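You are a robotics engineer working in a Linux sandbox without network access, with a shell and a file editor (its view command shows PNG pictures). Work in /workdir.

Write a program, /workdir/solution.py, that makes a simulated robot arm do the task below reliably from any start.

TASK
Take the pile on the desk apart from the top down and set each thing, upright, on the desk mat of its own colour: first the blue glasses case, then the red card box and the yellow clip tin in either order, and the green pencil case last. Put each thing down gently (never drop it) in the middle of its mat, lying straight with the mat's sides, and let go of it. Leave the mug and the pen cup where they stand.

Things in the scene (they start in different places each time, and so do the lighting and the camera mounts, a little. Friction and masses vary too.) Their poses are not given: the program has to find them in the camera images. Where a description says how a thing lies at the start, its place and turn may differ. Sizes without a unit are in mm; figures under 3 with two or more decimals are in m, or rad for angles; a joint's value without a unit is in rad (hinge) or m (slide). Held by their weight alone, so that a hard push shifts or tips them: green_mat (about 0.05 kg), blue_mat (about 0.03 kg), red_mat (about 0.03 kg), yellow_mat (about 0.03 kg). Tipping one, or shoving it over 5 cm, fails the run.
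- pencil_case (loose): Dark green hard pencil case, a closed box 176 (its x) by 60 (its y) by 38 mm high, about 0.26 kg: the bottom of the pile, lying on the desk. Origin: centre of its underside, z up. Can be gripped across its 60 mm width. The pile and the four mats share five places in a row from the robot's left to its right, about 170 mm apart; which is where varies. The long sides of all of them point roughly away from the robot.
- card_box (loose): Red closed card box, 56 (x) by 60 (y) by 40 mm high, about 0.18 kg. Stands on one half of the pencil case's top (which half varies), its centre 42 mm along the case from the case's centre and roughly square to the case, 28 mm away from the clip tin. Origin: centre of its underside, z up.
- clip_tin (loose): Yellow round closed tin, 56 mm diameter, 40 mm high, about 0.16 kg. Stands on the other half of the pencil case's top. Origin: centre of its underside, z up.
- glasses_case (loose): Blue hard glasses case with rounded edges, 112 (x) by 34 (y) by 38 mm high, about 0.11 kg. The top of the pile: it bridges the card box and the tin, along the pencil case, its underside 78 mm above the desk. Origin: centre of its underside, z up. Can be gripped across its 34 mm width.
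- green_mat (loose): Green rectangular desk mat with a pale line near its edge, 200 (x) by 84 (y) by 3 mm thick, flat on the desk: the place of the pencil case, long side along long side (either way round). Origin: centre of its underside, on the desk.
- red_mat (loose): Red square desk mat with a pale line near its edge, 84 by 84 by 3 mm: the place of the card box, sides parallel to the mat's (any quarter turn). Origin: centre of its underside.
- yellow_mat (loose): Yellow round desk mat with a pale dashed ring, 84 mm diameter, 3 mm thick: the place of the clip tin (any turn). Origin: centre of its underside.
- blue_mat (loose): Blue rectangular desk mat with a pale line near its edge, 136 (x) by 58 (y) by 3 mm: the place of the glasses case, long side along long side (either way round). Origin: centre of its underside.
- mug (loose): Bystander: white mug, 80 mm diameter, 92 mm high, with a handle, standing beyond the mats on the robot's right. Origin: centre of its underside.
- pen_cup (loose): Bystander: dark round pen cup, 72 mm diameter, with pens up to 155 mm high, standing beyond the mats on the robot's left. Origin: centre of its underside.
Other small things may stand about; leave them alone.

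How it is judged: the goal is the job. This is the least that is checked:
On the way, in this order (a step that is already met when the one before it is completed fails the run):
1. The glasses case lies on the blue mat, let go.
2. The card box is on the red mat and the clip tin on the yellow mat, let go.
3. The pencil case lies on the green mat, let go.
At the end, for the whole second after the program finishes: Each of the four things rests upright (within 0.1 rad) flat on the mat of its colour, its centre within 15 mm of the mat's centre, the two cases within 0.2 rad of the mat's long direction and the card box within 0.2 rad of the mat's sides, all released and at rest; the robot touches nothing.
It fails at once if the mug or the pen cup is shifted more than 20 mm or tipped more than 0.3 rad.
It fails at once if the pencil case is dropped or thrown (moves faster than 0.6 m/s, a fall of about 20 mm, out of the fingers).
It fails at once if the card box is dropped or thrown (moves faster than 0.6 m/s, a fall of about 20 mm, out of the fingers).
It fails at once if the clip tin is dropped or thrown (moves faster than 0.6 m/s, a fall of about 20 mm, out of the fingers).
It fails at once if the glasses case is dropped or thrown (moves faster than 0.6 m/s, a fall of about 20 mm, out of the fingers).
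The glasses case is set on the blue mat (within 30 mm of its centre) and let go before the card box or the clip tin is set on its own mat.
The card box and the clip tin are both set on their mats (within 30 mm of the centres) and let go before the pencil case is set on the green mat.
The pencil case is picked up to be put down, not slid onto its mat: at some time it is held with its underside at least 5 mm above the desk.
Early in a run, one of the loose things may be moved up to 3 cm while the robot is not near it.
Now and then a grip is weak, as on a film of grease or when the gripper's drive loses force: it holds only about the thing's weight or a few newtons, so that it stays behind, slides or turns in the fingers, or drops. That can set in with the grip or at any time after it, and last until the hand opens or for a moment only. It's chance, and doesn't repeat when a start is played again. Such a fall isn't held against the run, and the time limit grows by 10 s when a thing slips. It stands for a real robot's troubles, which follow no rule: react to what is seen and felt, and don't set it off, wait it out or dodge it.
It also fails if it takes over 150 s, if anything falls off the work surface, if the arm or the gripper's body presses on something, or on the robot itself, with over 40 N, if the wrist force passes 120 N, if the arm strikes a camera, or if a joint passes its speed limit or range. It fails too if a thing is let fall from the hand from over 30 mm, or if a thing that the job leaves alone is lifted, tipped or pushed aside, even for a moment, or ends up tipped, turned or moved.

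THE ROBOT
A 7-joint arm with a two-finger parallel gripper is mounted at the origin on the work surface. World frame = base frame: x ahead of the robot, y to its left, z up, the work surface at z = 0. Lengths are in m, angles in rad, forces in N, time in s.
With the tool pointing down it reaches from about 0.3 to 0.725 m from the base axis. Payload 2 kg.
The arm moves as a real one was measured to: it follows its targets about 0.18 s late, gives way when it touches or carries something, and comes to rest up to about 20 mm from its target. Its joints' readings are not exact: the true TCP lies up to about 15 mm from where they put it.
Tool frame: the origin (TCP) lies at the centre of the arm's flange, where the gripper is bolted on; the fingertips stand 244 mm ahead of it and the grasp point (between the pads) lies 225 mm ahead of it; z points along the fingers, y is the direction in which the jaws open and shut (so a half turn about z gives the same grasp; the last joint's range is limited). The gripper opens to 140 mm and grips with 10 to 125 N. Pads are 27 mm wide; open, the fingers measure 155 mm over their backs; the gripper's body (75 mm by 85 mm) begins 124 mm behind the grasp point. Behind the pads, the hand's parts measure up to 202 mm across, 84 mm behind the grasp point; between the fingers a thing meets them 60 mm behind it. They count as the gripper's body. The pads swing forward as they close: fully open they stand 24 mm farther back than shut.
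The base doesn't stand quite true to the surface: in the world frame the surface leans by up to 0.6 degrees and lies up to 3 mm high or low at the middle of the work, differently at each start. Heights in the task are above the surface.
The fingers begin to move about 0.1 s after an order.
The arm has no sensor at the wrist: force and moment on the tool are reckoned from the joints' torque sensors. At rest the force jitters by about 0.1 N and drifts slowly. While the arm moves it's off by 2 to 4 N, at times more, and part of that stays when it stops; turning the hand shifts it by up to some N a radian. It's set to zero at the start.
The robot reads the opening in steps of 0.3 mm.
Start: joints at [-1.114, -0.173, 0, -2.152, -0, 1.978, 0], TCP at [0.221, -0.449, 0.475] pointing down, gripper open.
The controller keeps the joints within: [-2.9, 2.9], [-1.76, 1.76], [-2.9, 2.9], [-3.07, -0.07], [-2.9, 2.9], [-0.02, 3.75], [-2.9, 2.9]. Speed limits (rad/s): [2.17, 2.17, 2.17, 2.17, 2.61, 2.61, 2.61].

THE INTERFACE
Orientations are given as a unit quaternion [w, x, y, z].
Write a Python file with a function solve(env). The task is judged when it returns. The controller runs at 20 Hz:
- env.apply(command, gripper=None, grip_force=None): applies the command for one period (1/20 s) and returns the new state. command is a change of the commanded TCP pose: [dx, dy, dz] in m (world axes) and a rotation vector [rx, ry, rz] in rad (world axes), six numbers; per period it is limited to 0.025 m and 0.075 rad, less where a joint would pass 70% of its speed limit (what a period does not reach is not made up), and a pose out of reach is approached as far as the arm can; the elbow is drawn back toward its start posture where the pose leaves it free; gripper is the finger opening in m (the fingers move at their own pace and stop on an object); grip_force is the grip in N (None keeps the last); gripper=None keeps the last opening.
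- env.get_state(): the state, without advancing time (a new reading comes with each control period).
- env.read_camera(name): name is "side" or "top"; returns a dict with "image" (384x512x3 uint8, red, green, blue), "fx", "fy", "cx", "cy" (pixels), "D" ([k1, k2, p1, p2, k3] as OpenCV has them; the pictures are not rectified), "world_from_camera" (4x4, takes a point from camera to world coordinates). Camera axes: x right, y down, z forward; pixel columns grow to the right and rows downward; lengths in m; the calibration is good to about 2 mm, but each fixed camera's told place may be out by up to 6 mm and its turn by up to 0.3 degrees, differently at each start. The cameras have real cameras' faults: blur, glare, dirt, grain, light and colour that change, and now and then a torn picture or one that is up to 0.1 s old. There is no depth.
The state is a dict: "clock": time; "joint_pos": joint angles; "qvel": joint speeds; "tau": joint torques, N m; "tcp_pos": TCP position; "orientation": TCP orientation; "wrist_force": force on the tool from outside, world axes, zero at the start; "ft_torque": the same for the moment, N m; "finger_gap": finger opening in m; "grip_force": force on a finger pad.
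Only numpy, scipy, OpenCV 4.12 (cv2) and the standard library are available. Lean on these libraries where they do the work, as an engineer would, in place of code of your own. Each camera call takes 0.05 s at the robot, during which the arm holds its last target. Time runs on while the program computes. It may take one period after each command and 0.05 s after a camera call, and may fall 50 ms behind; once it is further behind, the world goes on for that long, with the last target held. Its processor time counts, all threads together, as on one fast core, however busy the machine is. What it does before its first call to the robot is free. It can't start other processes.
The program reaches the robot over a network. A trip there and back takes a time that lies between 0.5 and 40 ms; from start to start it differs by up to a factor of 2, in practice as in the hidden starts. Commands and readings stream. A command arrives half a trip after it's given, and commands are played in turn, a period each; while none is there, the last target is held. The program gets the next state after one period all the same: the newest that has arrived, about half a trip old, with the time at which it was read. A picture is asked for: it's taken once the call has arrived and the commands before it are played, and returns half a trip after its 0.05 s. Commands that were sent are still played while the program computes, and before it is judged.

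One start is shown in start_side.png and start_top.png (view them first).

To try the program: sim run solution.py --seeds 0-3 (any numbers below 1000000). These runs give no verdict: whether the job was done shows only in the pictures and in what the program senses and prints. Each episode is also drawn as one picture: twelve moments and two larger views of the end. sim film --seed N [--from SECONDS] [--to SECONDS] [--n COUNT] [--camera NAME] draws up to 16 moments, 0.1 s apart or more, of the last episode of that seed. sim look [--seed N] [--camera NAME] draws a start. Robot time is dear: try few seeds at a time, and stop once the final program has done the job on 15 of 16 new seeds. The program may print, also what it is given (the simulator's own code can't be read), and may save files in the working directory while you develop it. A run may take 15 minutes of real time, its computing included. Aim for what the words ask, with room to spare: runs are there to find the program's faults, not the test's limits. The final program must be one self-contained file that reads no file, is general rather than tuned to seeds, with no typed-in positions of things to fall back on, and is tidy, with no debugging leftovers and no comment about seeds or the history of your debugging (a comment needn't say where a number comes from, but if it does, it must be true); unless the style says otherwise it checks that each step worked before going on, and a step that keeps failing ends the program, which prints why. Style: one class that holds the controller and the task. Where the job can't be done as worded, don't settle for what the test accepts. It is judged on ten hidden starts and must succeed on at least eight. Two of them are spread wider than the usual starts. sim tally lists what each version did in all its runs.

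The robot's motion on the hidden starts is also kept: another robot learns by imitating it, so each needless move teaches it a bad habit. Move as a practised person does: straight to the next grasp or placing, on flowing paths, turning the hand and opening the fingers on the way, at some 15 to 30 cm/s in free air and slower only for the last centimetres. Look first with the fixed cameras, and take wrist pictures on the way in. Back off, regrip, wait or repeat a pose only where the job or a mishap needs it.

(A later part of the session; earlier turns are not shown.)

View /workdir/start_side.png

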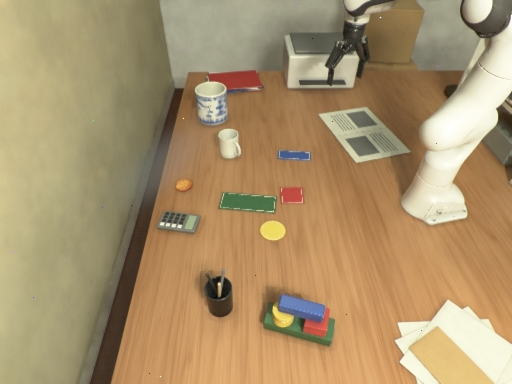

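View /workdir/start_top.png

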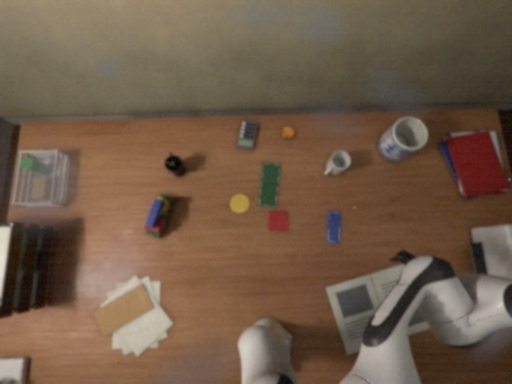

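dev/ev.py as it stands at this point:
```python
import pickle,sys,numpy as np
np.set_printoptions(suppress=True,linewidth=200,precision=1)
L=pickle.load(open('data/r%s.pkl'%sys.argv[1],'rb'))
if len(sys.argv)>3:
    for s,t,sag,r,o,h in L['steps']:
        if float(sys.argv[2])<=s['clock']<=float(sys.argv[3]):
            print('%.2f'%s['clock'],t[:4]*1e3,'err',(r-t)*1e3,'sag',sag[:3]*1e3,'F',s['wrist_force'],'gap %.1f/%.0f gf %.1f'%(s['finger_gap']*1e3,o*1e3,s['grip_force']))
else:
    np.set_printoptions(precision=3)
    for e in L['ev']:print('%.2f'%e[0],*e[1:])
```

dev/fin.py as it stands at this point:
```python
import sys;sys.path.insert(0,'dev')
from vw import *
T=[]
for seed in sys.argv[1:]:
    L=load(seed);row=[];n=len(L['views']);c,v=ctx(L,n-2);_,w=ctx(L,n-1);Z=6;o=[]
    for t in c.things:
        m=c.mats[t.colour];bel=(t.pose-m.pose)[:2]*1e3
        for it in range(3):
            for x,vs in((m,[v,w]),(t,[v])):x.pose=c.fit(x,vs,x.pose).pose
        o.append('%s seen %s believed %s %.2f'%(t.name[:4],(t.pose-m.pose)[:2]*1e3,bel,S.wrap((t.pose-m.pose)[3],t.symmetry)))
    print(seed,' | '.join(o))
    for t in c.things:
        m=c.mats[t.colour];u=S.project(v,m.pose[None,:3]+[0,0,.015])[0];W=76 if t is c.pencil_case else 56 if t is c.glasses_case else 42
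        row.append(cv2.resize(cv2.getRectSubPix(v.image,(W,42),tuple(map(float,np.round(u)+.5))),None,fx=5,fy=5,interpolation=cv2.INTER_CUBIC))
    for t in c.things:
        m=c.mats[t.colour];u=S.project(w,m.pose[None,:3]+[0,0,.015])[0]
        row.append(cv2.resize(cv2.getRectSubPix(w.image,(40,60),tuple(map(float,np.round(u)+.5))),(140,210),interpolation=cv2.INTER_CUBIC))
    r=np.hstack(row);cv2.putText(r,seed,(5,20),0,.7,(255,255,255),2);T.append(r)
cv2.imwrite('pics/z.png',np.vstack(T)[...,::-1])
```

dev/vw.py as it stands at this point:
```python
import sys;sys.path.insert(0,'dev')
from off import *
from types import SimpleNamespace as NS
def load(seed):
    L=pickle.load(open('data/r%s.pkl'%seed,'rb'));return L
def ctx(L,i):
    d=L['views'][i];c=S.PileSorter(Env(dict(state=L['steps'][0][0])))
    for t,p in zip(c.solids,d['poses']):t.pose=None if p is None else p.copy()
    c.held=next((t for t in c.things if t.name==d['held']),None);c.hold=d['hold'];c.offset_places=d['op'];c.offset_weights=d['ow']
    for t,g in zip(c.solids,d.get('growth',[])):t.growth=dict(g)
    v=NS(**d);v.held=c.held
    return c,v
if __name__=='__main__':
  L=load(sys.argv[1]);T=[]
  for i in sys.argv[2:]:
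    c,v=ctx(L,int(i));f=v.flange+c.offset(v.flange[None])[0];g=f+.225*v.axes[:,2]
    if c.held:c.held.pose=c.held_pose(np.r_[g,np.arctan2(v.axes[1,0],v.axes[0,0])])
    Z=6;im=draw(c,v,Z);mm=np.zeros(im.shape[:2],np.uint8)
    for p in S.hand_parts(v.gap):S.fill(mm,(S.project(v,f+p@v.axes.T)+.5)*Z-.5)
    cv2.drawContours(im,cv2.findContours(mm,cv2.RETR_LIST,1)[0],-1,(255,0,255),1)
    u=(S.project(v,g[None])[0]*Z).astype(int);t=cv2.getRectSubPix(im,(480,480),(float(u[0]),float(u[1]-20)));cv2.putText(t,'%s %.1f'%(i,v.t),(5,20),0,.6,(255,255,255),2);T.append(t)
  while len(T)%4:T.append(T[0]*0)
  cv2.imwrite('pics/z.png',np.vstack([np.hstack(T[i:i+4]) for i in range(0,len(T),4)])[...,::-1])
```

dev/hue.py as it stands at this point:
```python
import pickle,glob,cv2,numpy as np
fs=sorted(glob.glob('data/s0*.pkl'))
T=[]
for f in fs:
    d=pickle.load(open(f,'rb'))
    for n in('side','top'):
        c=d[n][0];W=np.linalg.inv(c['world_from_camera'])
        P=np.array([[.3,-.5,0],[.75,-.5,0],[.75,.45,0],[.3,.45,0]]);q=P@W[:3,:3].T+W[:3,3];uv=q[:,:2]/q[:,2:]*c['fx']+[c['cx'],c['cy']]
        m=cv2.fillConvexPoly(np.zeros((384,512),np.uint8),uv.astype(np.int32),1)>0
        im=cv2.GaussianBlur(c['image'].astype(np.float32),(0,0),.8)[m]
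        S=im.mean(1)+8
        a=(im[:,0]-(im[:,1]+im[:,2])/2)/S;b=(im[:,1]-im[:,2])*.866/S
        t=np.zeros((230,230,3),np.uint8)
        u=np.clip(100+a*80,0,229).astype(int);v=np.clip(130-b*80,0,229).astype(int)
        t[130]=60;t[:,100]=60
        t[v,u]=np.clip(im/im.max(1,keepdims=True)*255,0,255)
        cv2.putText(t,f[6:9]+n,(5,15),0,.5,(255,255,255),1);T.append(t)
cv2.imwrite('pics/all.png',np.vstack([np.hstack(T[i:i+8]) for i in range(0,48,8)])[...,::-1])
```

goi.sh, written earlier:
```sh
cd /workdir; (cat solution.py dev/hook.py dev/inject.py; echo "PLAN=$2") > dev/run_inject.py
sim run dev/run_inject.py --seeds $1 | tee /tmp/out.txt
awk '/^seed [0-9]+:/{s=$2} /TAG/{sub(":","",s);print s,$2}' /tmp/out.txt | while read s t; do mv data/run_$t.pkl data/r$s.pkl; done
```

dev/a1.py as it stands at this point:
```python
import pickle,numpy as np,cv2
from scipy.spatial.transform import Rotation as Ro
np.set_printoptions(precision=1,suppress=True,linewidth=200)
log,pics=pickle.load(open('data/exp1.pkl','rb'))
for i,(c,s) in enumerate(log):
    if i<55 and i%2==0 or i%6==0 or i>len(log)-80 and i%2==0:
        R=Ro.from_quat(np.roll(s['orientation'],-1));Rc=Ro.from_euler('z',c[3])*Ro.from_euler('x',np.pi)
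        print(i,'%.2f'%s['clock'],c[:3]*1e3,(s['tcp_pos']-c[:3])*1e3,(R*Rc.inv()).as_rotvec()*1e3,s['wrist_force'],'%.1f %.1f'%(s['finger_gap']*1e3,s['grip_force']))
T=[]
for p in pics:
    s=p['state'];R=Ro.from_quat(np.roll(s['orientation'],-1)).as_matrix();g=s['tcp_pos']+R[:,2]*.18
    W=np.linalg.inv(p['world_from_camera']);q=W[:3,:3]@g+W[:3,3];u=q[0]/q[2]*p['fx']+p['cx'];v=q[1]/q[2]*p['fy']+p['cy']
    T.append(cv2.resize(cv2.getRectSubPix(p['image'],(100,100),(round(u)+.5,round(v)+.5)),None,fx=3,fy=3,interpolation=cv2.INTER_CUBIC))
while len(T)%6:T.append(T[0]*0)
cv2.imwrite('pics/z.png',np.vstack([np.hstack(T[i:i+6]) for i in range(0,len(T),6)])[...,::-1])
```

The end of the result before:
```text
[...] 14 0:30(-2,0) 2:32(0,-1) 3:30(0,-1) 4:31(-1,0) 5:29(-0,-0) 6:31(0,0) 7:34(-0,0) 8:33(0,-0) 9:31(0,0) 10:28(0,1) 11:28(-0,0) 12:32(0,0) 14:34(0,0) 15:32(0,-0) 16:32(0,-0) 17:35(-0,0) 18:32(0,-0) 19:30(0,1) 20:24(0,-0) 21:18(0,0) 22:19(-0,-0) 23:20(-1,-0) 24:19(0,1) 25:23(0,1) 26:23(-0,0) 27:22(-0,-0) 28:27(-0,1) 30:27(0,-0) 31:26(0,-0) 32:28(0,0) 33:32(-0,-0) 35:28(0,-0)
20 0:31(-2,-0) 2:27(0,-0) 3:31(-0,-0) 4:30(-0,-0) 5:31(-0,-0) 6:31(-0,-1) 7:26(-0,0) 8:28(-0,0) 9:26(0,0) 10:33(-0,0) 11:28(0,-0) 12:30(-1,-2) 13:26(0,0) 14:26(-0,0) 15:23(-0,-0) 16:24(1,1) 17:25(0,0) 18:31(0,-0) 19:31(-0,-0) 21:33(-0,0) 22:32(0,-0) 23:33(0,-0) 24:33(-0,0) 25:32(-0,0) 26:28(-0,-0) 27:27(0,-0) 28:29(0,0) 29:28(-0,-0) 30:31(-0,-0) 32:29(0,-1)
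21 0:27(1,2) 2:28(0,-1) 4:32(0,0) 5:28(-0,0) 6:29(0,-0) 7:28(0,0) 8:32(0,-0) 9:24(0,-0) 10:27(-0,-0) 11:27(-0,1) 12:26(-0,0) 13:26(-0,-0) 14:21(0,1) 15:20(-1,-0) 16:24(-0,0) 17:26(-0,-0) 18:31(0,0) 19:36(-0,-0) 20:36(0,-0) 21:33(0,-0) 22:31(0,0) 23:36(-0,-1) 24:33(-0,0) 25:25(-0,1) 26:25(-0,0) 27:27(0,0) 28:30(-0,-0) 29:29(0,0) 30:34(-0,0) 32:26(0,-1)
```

```bash
cd /workdir && bash dev/goi.sh 4 "{'card box':.07,'pencil case':'pitch'}"; python3 dev/ev.py 4 | grep -v "clue hand\|track"; python3 dev/fin.py 4
```

```text
seed 4: ran (53.59 s, 0.86 s of it while the program computed)
  peaks (forces smoothed over 0.04 s; joint_speed as a share of its limit): {'wrist_N': 8.78, 'joint_speed': 0.42}
  printed:
    12.6 s, card box: it slipped from the fingers
    Stopped: the clip tin could not be put on its mat
    TAG 3330524
seed 4 drawn, picture: /workdir/pics/film_41_4.png
1 run
0.15 travel [ 0.503  0.412  0.109 -0.211]
5.28 end arrived [2.8 2.3 5.  1. ]
5.76 inhand 5 [-0.2  0.3  0.1] score 0.86 seen 0.85 [ -3.3   0.  -29.2   0. ] [3. 5.]
5.76 clue FEEL [0. 0. 1.] innov 0.6 sd 5.0 [-4.1  6.1 -0.1]
5.76 HOLD glasses case [ -3.3   0.  -29.2   0. ] gap 32.6 f 39.6 score 0.86 seen 0.85
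5.76 travel [ 0.549  0.188  0.016 -0.015]
6.74 inhand 6 [ 0.2  1.3 -2.8] score 0.87 seen 0.44 [ -3.3   0.  -29.2   0. ] [3. 5.]
7.22 inhand 7 [ 1.5 -4.2 -1. ] score 0.78 seen 0.24 [ -3.3   0.  -29.2   0. ] [3. 5.]
8.12 end touched [-0.7 -1.7 14.6 -2.3]
8.12 clue FEEL [0. 0. 1.] innov 1.4 sd 5.0 [-0.8  7.4 -0.4]
8.41 LETGO glasses case [-0.6 -1.6  3.  -0.7]
8.41 travel [ 0.456  0.424  0.066 -0.287]
10.62 end arrived [0.4 1.5 9.5 5.8]
11.15 inhand 11 [-0.3 -2.1  1.6] score 0.83 seen 0.51 [ -1.2   0.  -28.4  -0. ] [1.3 1.9]
11.15 clue FEEL [0. 0. 1.] innov -0.3 sd 2.0 [-3.2  3.9 -0.3]
11.15 HOLD card box [ -1.2   0.  -28.4  -0. ] gap 58.9 f 41.5 score 0.83 seen 0.51
11.15 travel [ 0.569 -0.035  0.015 -0.013]
12.33 inhand 12 [-0.5 -1.3  4. ] score 0.83 seen 0.67 [ -1.2   0.  -27.9  -0. ] [1.  1.7]
12.53 end slipped [ -62.3  282.4  110.8 -179. ]
13.03 travel [ 0.509  0.21   0.126 -0.148]
13.08 end arrived [ 2.6 -7.3  2.1 -8.5]
13.45 travel [ 0.483  0.242  0.029 -1.555]
15.95 end arrived [ -1.6   0.6   6.1 -18. ]
16.38 inhand 18 [-1.7  1.7  2.3] score 0.92 seen 0.45 [  -0.3    0.   -26.9 1570.8] [1.9 2. ]
16.38 clue FEEL [0. 0. 1.] innov 0.2 sd 2.1 [-1.1  5.  -0.6]
16.38 HOLD card box [  -0.3    0.   -26.9 1570.8] gap 54.7 f 41.8 score 0.92 seen 0.45
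16.38 travel [ 0.567 -0.035  0.014 -1.576]
17.72 inhand 19 [-0.6  0.2  2. ] score 0.93 seen 0.49 [  -0.3    0.   -26.9 1570.8] [1.9 2. ]
18.20 inhand 20 [-2.4 -1.9 -3.9] score 0.88 seen 0.23 [  -0.3    0.   -26.9 1570.8] [1.9 2. ]
19.10 end touched [-0.1 -0.5 14.  -6.5]
19.10 clue FEEL [0. 0. 1.] innov 2.0 sd 2.1 [ 3.   8.  -0.2]
19.38 LETGO card box [ 0.   1.   3.  -5.9]
19.38 travel [ 0.542  0.406  0.067 -0.479]
22.73 end arrived [ 6.5  1.   5.9 12.5]
23.37 inhand 25 [-1.9 -6.1  5.1] score 0.84 seen 0.66 [ -4.7   0.  -30.1  -0. ] [3. 2.]
23.37 clue FEEL [0. 0. 1.] innov 0.3 sd 2.1 [-3.2  5.8  0.1]
23.37 HOLD clip tin [ -4.7   0.  -30.1  -0. ] gap 54.1 f 40.6 score 0.84 seen 0.66
23.37 travel [ 0.423 -0.263  0.017 -0.473]
25.20 inhand 26 [  3.  -13.5  12.7] score 0.53 seen 0.44 [ -4.7   0.  -30.1  -0. ] [3. 2.]
26.07 inhand 28 [  1.3 -15.3  -2.4] score 0.40 seen 0.42 [ -4.7   0.  -30.1  -0. ] [3. 2.]
26.60 inhand 29 [10.6 15.8 -1.3] score 0.53 seen 0.31 [ -4.7   0.  -30.1  -0. ] [3. 2.]
27.45 end touched [-1.7 -1.3 14.7 -3.8]
27.45 clue FEEL [0. 0. 1.] innov 1.3 sd 2.1 [ 6.6  7.  -0.8]
27.73 LETGO clip tin [  -0.8   -0.7    3.  -475.9]
27.73 travel [ 0.426  0.433  0.028 -0.317]
30.85 end called off [ -3.3 -90.7  57.9   8. ]
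30.85 travel [ 0.426 -0.248  0.032 -0.125]
33.88 end called off [-3.6  5.3 48.6 -9.5]
33.88 travel [ 0.498  0.412  0.028 -0.267]
37.53 end arrived [-0.1 -4.8  4.4  1.2]
38.02 inhand 40 [0.1 0.1 0.5] score 0.96 seen 0.90 [ -1.3   0.  -28.8   0. ] [3. 2.]
38.02 clue FEEL [0. 0. 1.] innov 0.6 sd 2.1 [-3.   4.9  0.2]
38.02 HOLD pencil case [ -1.3   0.  -28.8   0. ] gap 58.6 f 42.3 score 0.96 seen 0.90
38.02 travel [ 0.634 -0.185  0.016 -0.125]
39.70 inhand 41 [ 1.5 -0.5 -2.5] score 0.96 seen 0.81 [  0.1   0.  -28.7   0. ] [1.2 1.2]
40.53 inhand 42 [ 1.5 -2.5 -4.2] score 0.94 seen 0.55 [  0.6   0.  -28.    0. ] [1.1 1.1]
41.02 inhand 43 [ 2.3 -0.7 -4.7] score 0.95 seen 0.40 [  1.1   0.  -27.9   0. ] [1.2 1.2]
41.82 end touched [-1.5  0.1 16.7 -8.1]
41.82 clue FEEL [0. 0. 1.] innov -0.7 sd 1.4 [ 4.1  9.7 -0.6]
42.10 LETGO pencil case [-1.5  0.5  3.  -7.7]
42.10 travel [ 0.631 -0.184  0.116 -0.127]
43.00 end arrived [ 5.5  0.6 -2.2  3.4]
43.22 travel [ 0.425 -0.247  0.032 -0.166]
44.96 end arrived [-2.   1.2 12.8 -2.9]
45.49 inhand 50 [-1.2  2.9 -7.4] score 0.56 seen 0.35 [  0.2   0.  -28.9   0. ] [3. 2.]
45.49 clue FEEL [0. 0. 1.] innov 0.0 sd 2.1 [ 6.   6.2 -0.8]
45.49 HOLD clip tin [  0.2   0.  -28.9   0. ] gap 54.1 f 41.0 score 0.56 seen 0.35
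45.49 travel [ 0.418 -0.261  0.016 -0.166]
46.84 end touched [-1.2  0.3 14.7  0.9]
46.84 clue FEEL [0. 0. 1.] innov 1.3 sd 2.1 [ 6.2  6.4 -0.5]
47.12 LETGO clip tin [  -0.5    0.3    3.  -163.9]
47.12 travel [ 0.418 -0.26   0.118 -0.166]
48.02 end arrived [ 2.4  0.5 -4.9  3.6]
48.19 travel [ 0.423 -0.245  0.032 -0.184]
49.11 end arrived [-2.2  0.4  7.9 13.7]
49.59 inhand 56 [-0.7  3.1 -3.4] score 0.44 seen 0.34 [ -1.4   0.  -33.9   0. ] [3. 2.]
49.59 clue FEEL [0. 0. 1.] innov 0.5 sd 2.1 [ 6.   6.7 -0.4]
49.59 HOLD clip tin [ -1.4   0.  -33.9   0. ] gap 54.1 f 41.5 score 0.44 seen 0.34
49.59 travel [ 0.42  -0.261  0.021 -0.18 ]
50.79 end touched [-3.3  2.1 15.8 -6.2]
50.79 clue FEEL [0. 0. 1.] innov 0.2 sd 2.1 [ 6.2  6.6 -0.4]
51.08 LETGO clip tin [  -3.     1.7    3.  -187. ]
51.08 travel [ 0.42  -0.261  0.118 -0.18 ]
51.92 end arrived [ 3.9 -0.9 -6.4 -1. ]
4 glas seen [-0.  -2.7] believed [-0.  -2.9] -0.03 | card seen [0.5 2.4] believed [0.3 1.9] 0.03 | clip seen [ 4.3 16.1] believed [-3.   1.7] 0.00 | penc seen [0.7 5.6] believed [-0.9  1.6] 0.01
```

```bash
cd /workdir && python3 dev/ev.py 4 | grep "track \(clip\|yellow\)"; cat > dev/cm.py <<'EOF'
import sys;sys.path.insert(0,'dev')
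from vw import *
# usage: cm.py thingindex seed:idx ...
k=int(sys.argv[1]);T=[]
for a in sys.argv[2:]:
    seed,i=a.split(':');L=load(seed);c,v=ctx(L,int(i));t=c.solids[k]
    if c.held:c.held.pose=c.held_pose(v.hand+np.r_[v.offset,0])
    c.develop(v);Z=8;u=S.project(v,t.pose[None,:3]+[0,0,.02])[0];u=np.round(u)+.5
    im=draw(c,v,Z);a0=cv2.getRectSubPix(im,(40*Z,40*Z),tuple(map(float,(u+.5)*Z)))
    raw=cv2.resize(cv2.getRectSubPix(v.image,(40,40),tuple(map(float,u))),None,fx=Z,fy=Z,interpolation=cv2.INTER_NEAREST)
    mp=np.dstack([v.colours[t.colour],v.readable-v.colours[t.colour],v.robot*.6]).clip(0,1)*255
    mp=cv2.resize(cv2.getRectSubPix(mp.astype(np.uint8),(40,40),tuple(map(float,u-v.corner))),None,fx=Z,fy=Z,interpolation=cv2.INTER_NEAREST)
    cv2.putText(raw,a,(5,20),0,.6,(255,255,255),2);T.append(np.vstack([raw,a0,mp]))
cv2.imwrite('pics/z.png',np.hstack(T)[...,::-1])
EOF
python3 dev/cm.py 2 4:25 4:26 4:28 4:32 4:34 4:-2
```

View /workdir/pics/z.png

```text
13.45 track clip tin 13 step [0.9 2.4 3.9] score 0.70 seen 0.73 gain 11 [ 0.7  1.7  0.  17.6] top
20.87 track clip tin 22 step [1.3 2.9 1.2] score 0.67 seen 0.96 gain 13 [  0.7   1.6   0.  -13.5] side
20.92 track yellow mat 22 step [3.7 0.5 0.8] score 0.11 seen 0.11 gain 3 [0. 0. 0. 0.] side
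21.75 track clip tin 23 step [-0.2  2.6 10. ] score 0.71 seen 0.96 gain 7 [-0.   1.   0.  43.1] side
21.80 track yellow mat 23 step [0. 0. 0.] score 0.00 seen 0.00 gain 0 [0. 0. 0. 0.] side
22.28 track clip tin 24 step [-1.9 -6.1  5.1] score 0.84 seen 0.66 gain 65 [-1.9 -6.1  0.  51. ] side
23.37 track yellow mat 25 step [0. 0. 0.] score 0.00 seen 0.00 gain 0 [0. 0. 0. 0.] side
25.15 track yellow mat 26 step [0. 0. 0.] score 0.00 seen 0.00 gain 0 [0. 0. 0. 0.] side
25.63 track yellow mat 27 step [-0.3  0.3 -1.2] score 0.84 seen 0.99 gain 0 [-0.1  0.1  0.  -3.9] top
26.02 track yellow mat 28 step [-1.4  1.1 -0.6] score 0.17 seen 0.18 gain 0 [0. 0. 0. 0.] side
26.55 track yellow mat 29 step [-1.3  0.1 -0.6] score 0.68 seen 0.56 gain 1 [-0.2  0.1  0.   0.6] side
29.92 track yellow mat 31 step [-4.1 -2.4  2.1] score 0.63 seen 0.35 gain 5 [-0.3 -0.1  0.   3.9] side
29.97 track clip tin 31 step [-1.  10.8  0.9] score 0.80 seen 0.28 gain 12 [-0.4  0.7  0.   0.1] side
30.75 track yellow mat 32 step [ 0.6 -0.  -1.4] score 0.59 seen 0.50 gain 5 [0. 0. 0. 0.] side
30.80 track clip tin 32 step [ 8.3 12.3 -4.3] score 0.76 seen 0.54 gain 33 [  8.3  12.3   0.  -42.8] side
32.38 track clip tin 33 step [-12.7  -2.7  -0.4] score 0.66 seen 0.12 gain 16 [-12.7  -2.7   0.   -4.2] side
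32.43 track yellow mat 33 step [-3.8 -1.  -1.2] score 0.58 seen 0.28 gain 4 [0. 0. 0. 0.] side
32.87 track clip tin 34 step [0. 0. 0.] score 0.00 seen 0.00 gain 0 [0. 0. 0. 0.] top
32.92 track yellow mat 34 step [ 1.9 -2.5 -0.6] score 0.73 seen 0.71 gain 2 [ 0.2 -0.2  0.   0.3] top
33.25 track clip tin 35 step [5.4 1.1 5.5] score 0.80 seen 0.35 gain 3 [ 2.2  1.3  0.  14.8] side
33.30 track yellow mat 35 step [-1.1 -1.1  0.7] score 0.69 seen 0.32 gain 1 [-0.1 -0.   0.   0.5] side
33.83 track clip tin 36 step [ 2.4 -2.9  1.5] score 0.81 seen 0.33 gain 5 [ 0.8 -0.9  0.   1. ] side
35.82 track yellow mat 37 step [-5.   2.3  1.4] score 0.46 seen 0.24 gain 5 [0. 0. 0. 0.] side
35.87 track clip tin 37 step [-3.6 -3.3 -0.1] score 0.53 seen 0.06 gain 1 [0. 0. 0. 0.] side
36.65 track yellow mat 38 step [-3.  -2.5  0.3] score 0.00 seen 0.06 gain 1 [0. 0. 0. 0.] side
36.70 track clip tin 38 step [-0.2  0.   0. ] score 0.00 seen 0.01 gain 0 [0. 0. 0. 0.] side
43.22 track yellow mat 45 step [-0.9  0.7  1. ] score 0.69 seen 0.24 gain 2 [-0.1  0.   0.   0.1] top
43.22 track clip tin 45 step [ 8.3  2.8 -5.3] score 0.79 seen 0.55 gain 17 [  8.3   2.8   0.  -52.6] top
43.75 track clip tin 47 step [0. 0. 0.] score 0.00 seen 0.00 gain 0 [0. 0. 0. 0.] top
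43.80 track yellow mat 47 step [0. 0. 0.] score 0.00 seen 0.00 gain 0 [0. 0. 0. 0.] top
43.98 track clip tin 48 step [ 0.8 -1.   0. ] score 0.79 seen 0.54 gain 6 [ 0.3 -0.4  0.   0.4] side
44.02 track yellow mat 48 step [ 0.7  2.1 -1.9] score 0.75 seen 0.37 gain 1 [ 0.1  0.1  0.  -2.8] side
44.51 track clip tin 49 step [ 5.1 -5.2 -3.9] score 0.80 seen 0.37 gain 7 [ 0.9 -0.2  0.  -7.6] side
45.49 track yellow mat 50 step [ 0.5  2.2 -2.5] score 0.62 seen 0.42 gain 0 [ 0.   0.2  0.  -3.8] side
48.19 track yellow mat 52 step [-0.4 -0.1  1.6] score 0.68 seen 0.30 gain 1 [-0.1 -0.   0.   2.2] top
48.19 track clip tin 52 step [ 5.3 15.2 -1.9] score 0.78 seen 0.40 gain 18 [  5.3  15.2   0.  -19.3] top
48.67 track clip tin 54 step [-1.  -1.9 -0.6] score 0.75 seen 0.35 gain 8 [-0.2 -0.4  0.  -0.8] side
48.86 track clip tin 55 step [0. 0. 0.] score 0.00 seen 0.00 gain 0 [0. 0. 0. 0.] top
49.59 track yellow mat 56 step [-1.2  1.2 -0. ] score 0.56 seen 0.38 gain 1 [0. 0. 0. 0.] side
52.09 track yellow mat 58 step [-1.7 -1.3  0.5] score 0.68 seen 0.30 gain 3 [-0.2 -0.1  0.   2.4] top
52.09 track clip tin 58 step [ 5.5 13.5 -6.9] score 0.80 seen 0.39 gain 19 [  5.5  13.5   0.  -69.3] top
```

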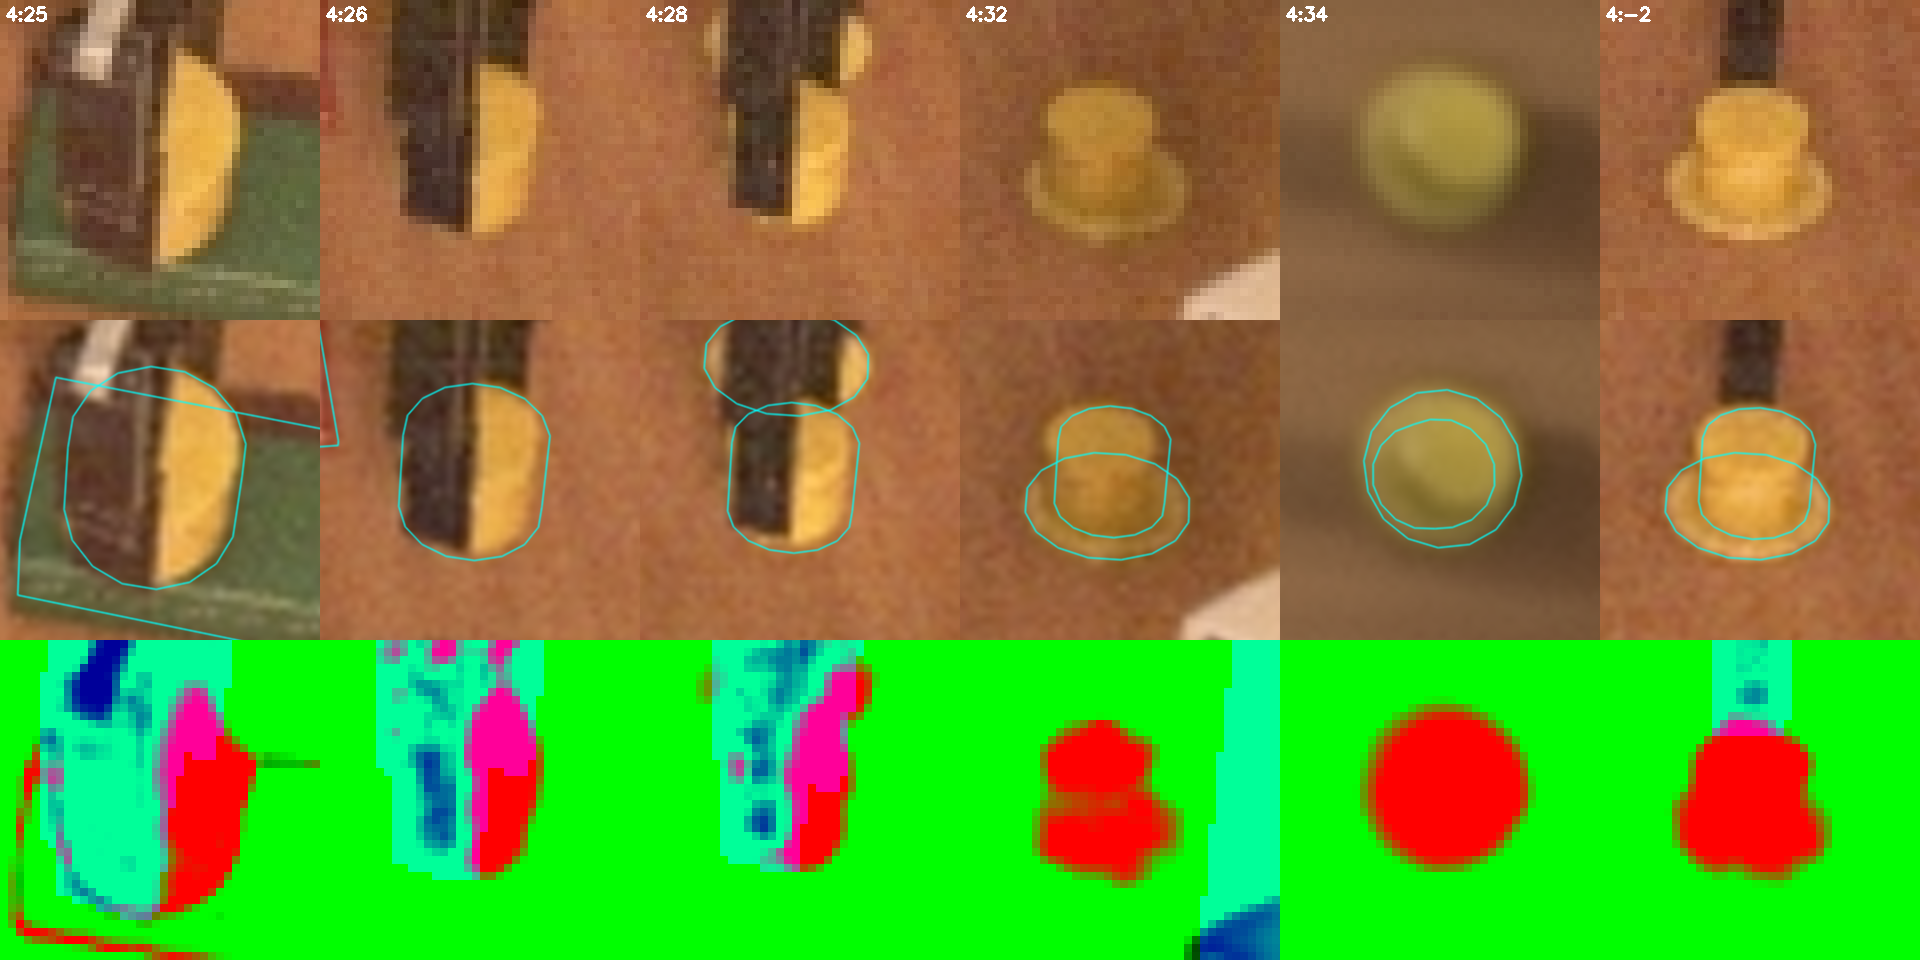

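```bash
cd /workdir && cat > dev/hue.py <<'EOF'
import sys;sys.path.insert(0,'dev')
from vw import *
def stats(c,v,tag):
    c.develop(v);H,W=v.robot.shape;im=v.image[v.corner[1]:v.corner[1]+H,v.corner[0]:v.corner[0]+W]
    r,g,b=cv2.split(cv2.GaussianBlur(im.astype(np.float32),(5,5),.7));l=(r+g+b)/3+8;p,q=(r-(g+b)/2)/l,.866*(g-b)/l;s,h=cv2.cartToPolar(p,q,angleInDegrees=True)
    m=(s>.2)&(h>5)&(h<50);h0=np.median(h[m]);s0=np.median(s[m]);o=[]
    pc=np.percentile(h[m],[3,20,80,93])-h0
    for t in (c.mats[S.YELLOW],c.mats[S.RED],c.mats[S.GREEN]):
        k=np.zeros((H,W),np.uint8);S.fill(k,S.project(v,S.placed(t.points*.6,t.pose))-v.corner);k=k>0
        o.append('h%4.0f s%.2f'%((np.median((h[k]+90)%360-90)-h0),np.median(s[k])))
    print(tag,v.camera,'wood h%.0f s%.2f'%(h0,s0),pc,*o)
for f in sorted(glob.glob('data/s[0-9]*.pkl')):
    c=S.PileSorter(Env(pickle.load(open(f,'rb'))));c.survey()
    for n in('side','top'):stats(c,c.look(n),f[6:9])
L=load(4)
for i in (0,10,22,32,45,52):
    c,v=ctx(L,max(i,2));stats(c,v,'r4.%d'%i)
EOF
OMP_NUM_THREADS=1 python3 dev/hue.py | sort -k2,2 -s
```

```text
000 side wood h22 s0.61 [-3.6 -0.5  0.5  0.9] h  20 s0.71 h -20 s0.95 h  95 s0.34
001 side wood h23 s0.55 [-5.1 -1.5  3.2  5.5] h  33 s0.56 h -20 s0.80 h  93 s0.32
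002 side wood h24 s0.60 [-6.9 -0.6  0.6  2.4] h  24 s0.65 h -22 s1.03 h  93 s0.33
003 side wood h24 s0.67 [-3.3 -0.6  0.8  6.8] h  28 s0.67 h -20 s1.17 h  78 s0.40
004 side wood h23 s0.75 [-5.6 -1.4  1.8  7.6] h  17 s0.84 h -18 s1.23 h  67 s0.38
005 side wood h28 s0.48 [-9.6 -4.4  6.2 11.1] h  31 s0.44 h -25 s0.86 h  88 s0.34
006 side wood h24 s0.63 [-3.4 -1.1  0.8  4.4] h  19 s0.72 h -22 s1.04 h  83 s0.30
007 side wood h26 s0.52 [-3.2 -0.8  0.8  2.2] h  31 s0.51 h -23 s0.98 h  95 s0.37
008 side wood h22 s0.53 [-6.4 -0.6  0.6  1.4] h  31 s0.54 h -21 s0.90 h  97 s0.29
009 side wood h22 s0.54 [-7.4 -1.   0.9  2.9] h  21 s0.65 h -21 s1.01 h  95 s0.31
010 side wood h21 s0.52 [-6.6 -1.3  1.4  3.4] h  34 s0.52 h -20 s0.88 h 102 s0.29
011 side wood h26 s0.54 [-9.7 -3.2  7.4 14.7] h  24 s0.64 h -24 s1.00 h  85 s0.30
012 side wood h26 s0.55 [-3.4 -0.6  0.7  2.4] h  26 s0.63 h -23 s0.91 h  94 s0.35
013 side wood h23 s0.55 [-4.8 -0.7  0.7  1.9] h  30 s0.57 h -21 s0.93 h  90 s0.26
014 side wood h24 s0.50 [-6.2 -2.   3.4  6. ] h  35 s0.46 h -21 s0.86 h  95 s0.33
015 side wood h23 s0.55 [-6.3 -1.7  1.3  3.1] h  33 s0.56 h -20 s0.56 h  94 s0.35
016 side wood h22 s0.59 [-5.5 -0.9  2.1  3.9] h  33 s0.56 h -21 s1.02 h  97 s0.36
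017 side wood h23 s0.53 [-7.8 -1.7  1.6  3.2] h  18 s0.70 h -20 s0.90 h  84 s0.29
018 side wood h30 s0.41 [-12.9  -6.    8.3  11.8] h  30 s0.40 h -28 s0.73 h  92 s0.30
019 side wood h22 s0.58 [-4.4 -0.7  0.7  1.7] h  27 s0.62 h -21 s1.01 h  99 s0.34
020 side wood h22 s0.55 [-2.8 -0.5  0.5  1. ] h  21 s0.70 h -20 s0.86 h  98 s0.35
021 side wood h23 s0.58 [-6.7 -1.9  1.8  3.5] h  19 s0.71 h -20 s0.59 h  92 s0.35
022 side wood h20 s0.55 [-3.2 -0.5  0.6  1.3] h  29 s0.59 h -19 s0.82 h 102 s0.33
023 side wood h23 s0.56 [-5.  -0.7  0.6  1.2] h  22 s0.69 h -21 s1.05 h  90 s0.24
r4.0 side wood h23 s0.74 [-5.  -1.5  2.3  8.1] h  15 s0.85 h -18 s1.21 h  68 s0.38
r4.10 side wood h23 s0.74 [-6.1 -1.8  4.  10. ] h  14 s0.85 h -18 s1.22 h  65 s0.39
r4.22 side wood h23 s0.74 [-4.8 -1.8  3.6 10.7] h  15 s0.84 h -16 s1.10 h  45 s0.43
r4.32 side wood h23 s0.74 [-5.3 -1.7  3.5  9.6] h  13 s0.93 h -17 s1.22 h  66 s0.39
r4.45 side wood h22 s0.75 [-4.2 -1.4  2.   7.1] h  13 s0.87 h -18 s1.20 h  62 s0.40
r4.52 side wood h22 s0.75 [-4.5 -1.4  1.9  6.8] h  15 s0.87 h -17 s1.24 h  64 s0.40
000 top wood h27 s0.49 [-4.3 -0.9  0.6  1.1] h  23 s0.63 h -26 s0.81 h  53 s0.10
001 top wood h26 s0.47 [-3.6 -1.   1.   1.6] h  24 s0.63 h -24 s0.81 h 109 s0.34
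002 top wood h30 s0.64 [-4.2 -1.2  1.2  2.4] h  17 s0.72 h -25 s1.04 h  88 s0.43
003 top wood h29 s0.45 [-3.1 -1.1  1.   1.8] h  24 s0.53 h -27 s0.88 h 103 s0.39
004 top wood h28 s0.56 [-4.4 -1.8  0.8  1.8] h  19 s0.72 h -24 s0.96 h  90 s0.39
005 top wood h26 s0.33 [-5.8 -2.1  1.2  2.1] h  27 s0.48 h -28 s0.73 h 132 s0.30
006 top wood h27 s0.61 [-3.1 -1.1  1.1  2.3] h  19 s0.72 h -24 s1.00 h  94 s0.38
007 top wood h27 s0.54 [-3.  -0.7  0.6  2.4] h  26 s0.56 h -24 s1.03 h  93 s0.40
008 top wood h26 s0.63 [-4.7 -0.9  1.3  2.2] h  19 s0.74 h -23 s1.10 h  99 s0.46
009 top wood h29 s0.49 [-5.9 -2.3  4.1 10.2] h  25 s0.57 h -25 s0.81 h  93 s0.23
010 top wood h23 s0.53 [-3.3 -0.6  0.7  1.9] h  29 s0.50 h -22 s0.94 h 104 s0.34
011 top wood h29 s0.32 [-7.9 -2.6  6.8 10.6] h  24 s0.52 h -29 s0.59 h 111 s0.27
012 top wood h25 s0.59 [-1.8 -0.6  0.7  2. ] h  25 s0.65 h -22 s0.88 h  96 s0.36
013 top wood h24 s0.44 [-5.7 -2.2  1.9  3.4] h  20 s0.54 h -25 s0.74 h 116 s0.22
014 top wood h30 s0.43 [-3.5 -1.2  1.1  2.1] h  20 s0.61 h -27 s0.87 h  99 s0.38
015 top wood h27 s0.53 [-1.7 -0.5  0.6  1.3] h  24 s0.63 h -23 s0.94 h  95 s0.36
016 top wood h25 s0.59 [-5.4 -1.1  1.1  2.3] h  26 s0.63 h -23 s0.90 h  92 s0.35
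017 top wood h28 s0.44 [-3.4 -0.6  0.6  1.5] h  23 s0.64 h -27 s0.79 h  96 s0.31
018 top wood h25 s0.50 [-2.6 -1.   2.4  7.1] h  31 s0.51 h -24 s0.80 h 100 s0.28
019 top wood h24 s0.55 [-3.7 -0.9  0.8  1.7] h  20 s0.62 h -22 s0.90 h 104 s0.36
020 top wood h25 s0.41 [-1.9 -0.7  0.7  1.6] h  26 s0.60 h -25 s0.72 h 116 s0.37
021 top wood h26 s0.60 [-1.6 -0.6  0.9 14.8] h  19 s0.76 h -21 s0.87 h  91 s0.38
022 top wood h24 s0.56 [-5.8 -0.9  0.6  1.3] h  25 s0.67 h -21 s1.04 h  97 s0.35
023 top wood h28 s0.57 [-6.9 -1.6  0.8  1.5] h  17 s0.75 h -24 s1.06 h  50 s0.21
```

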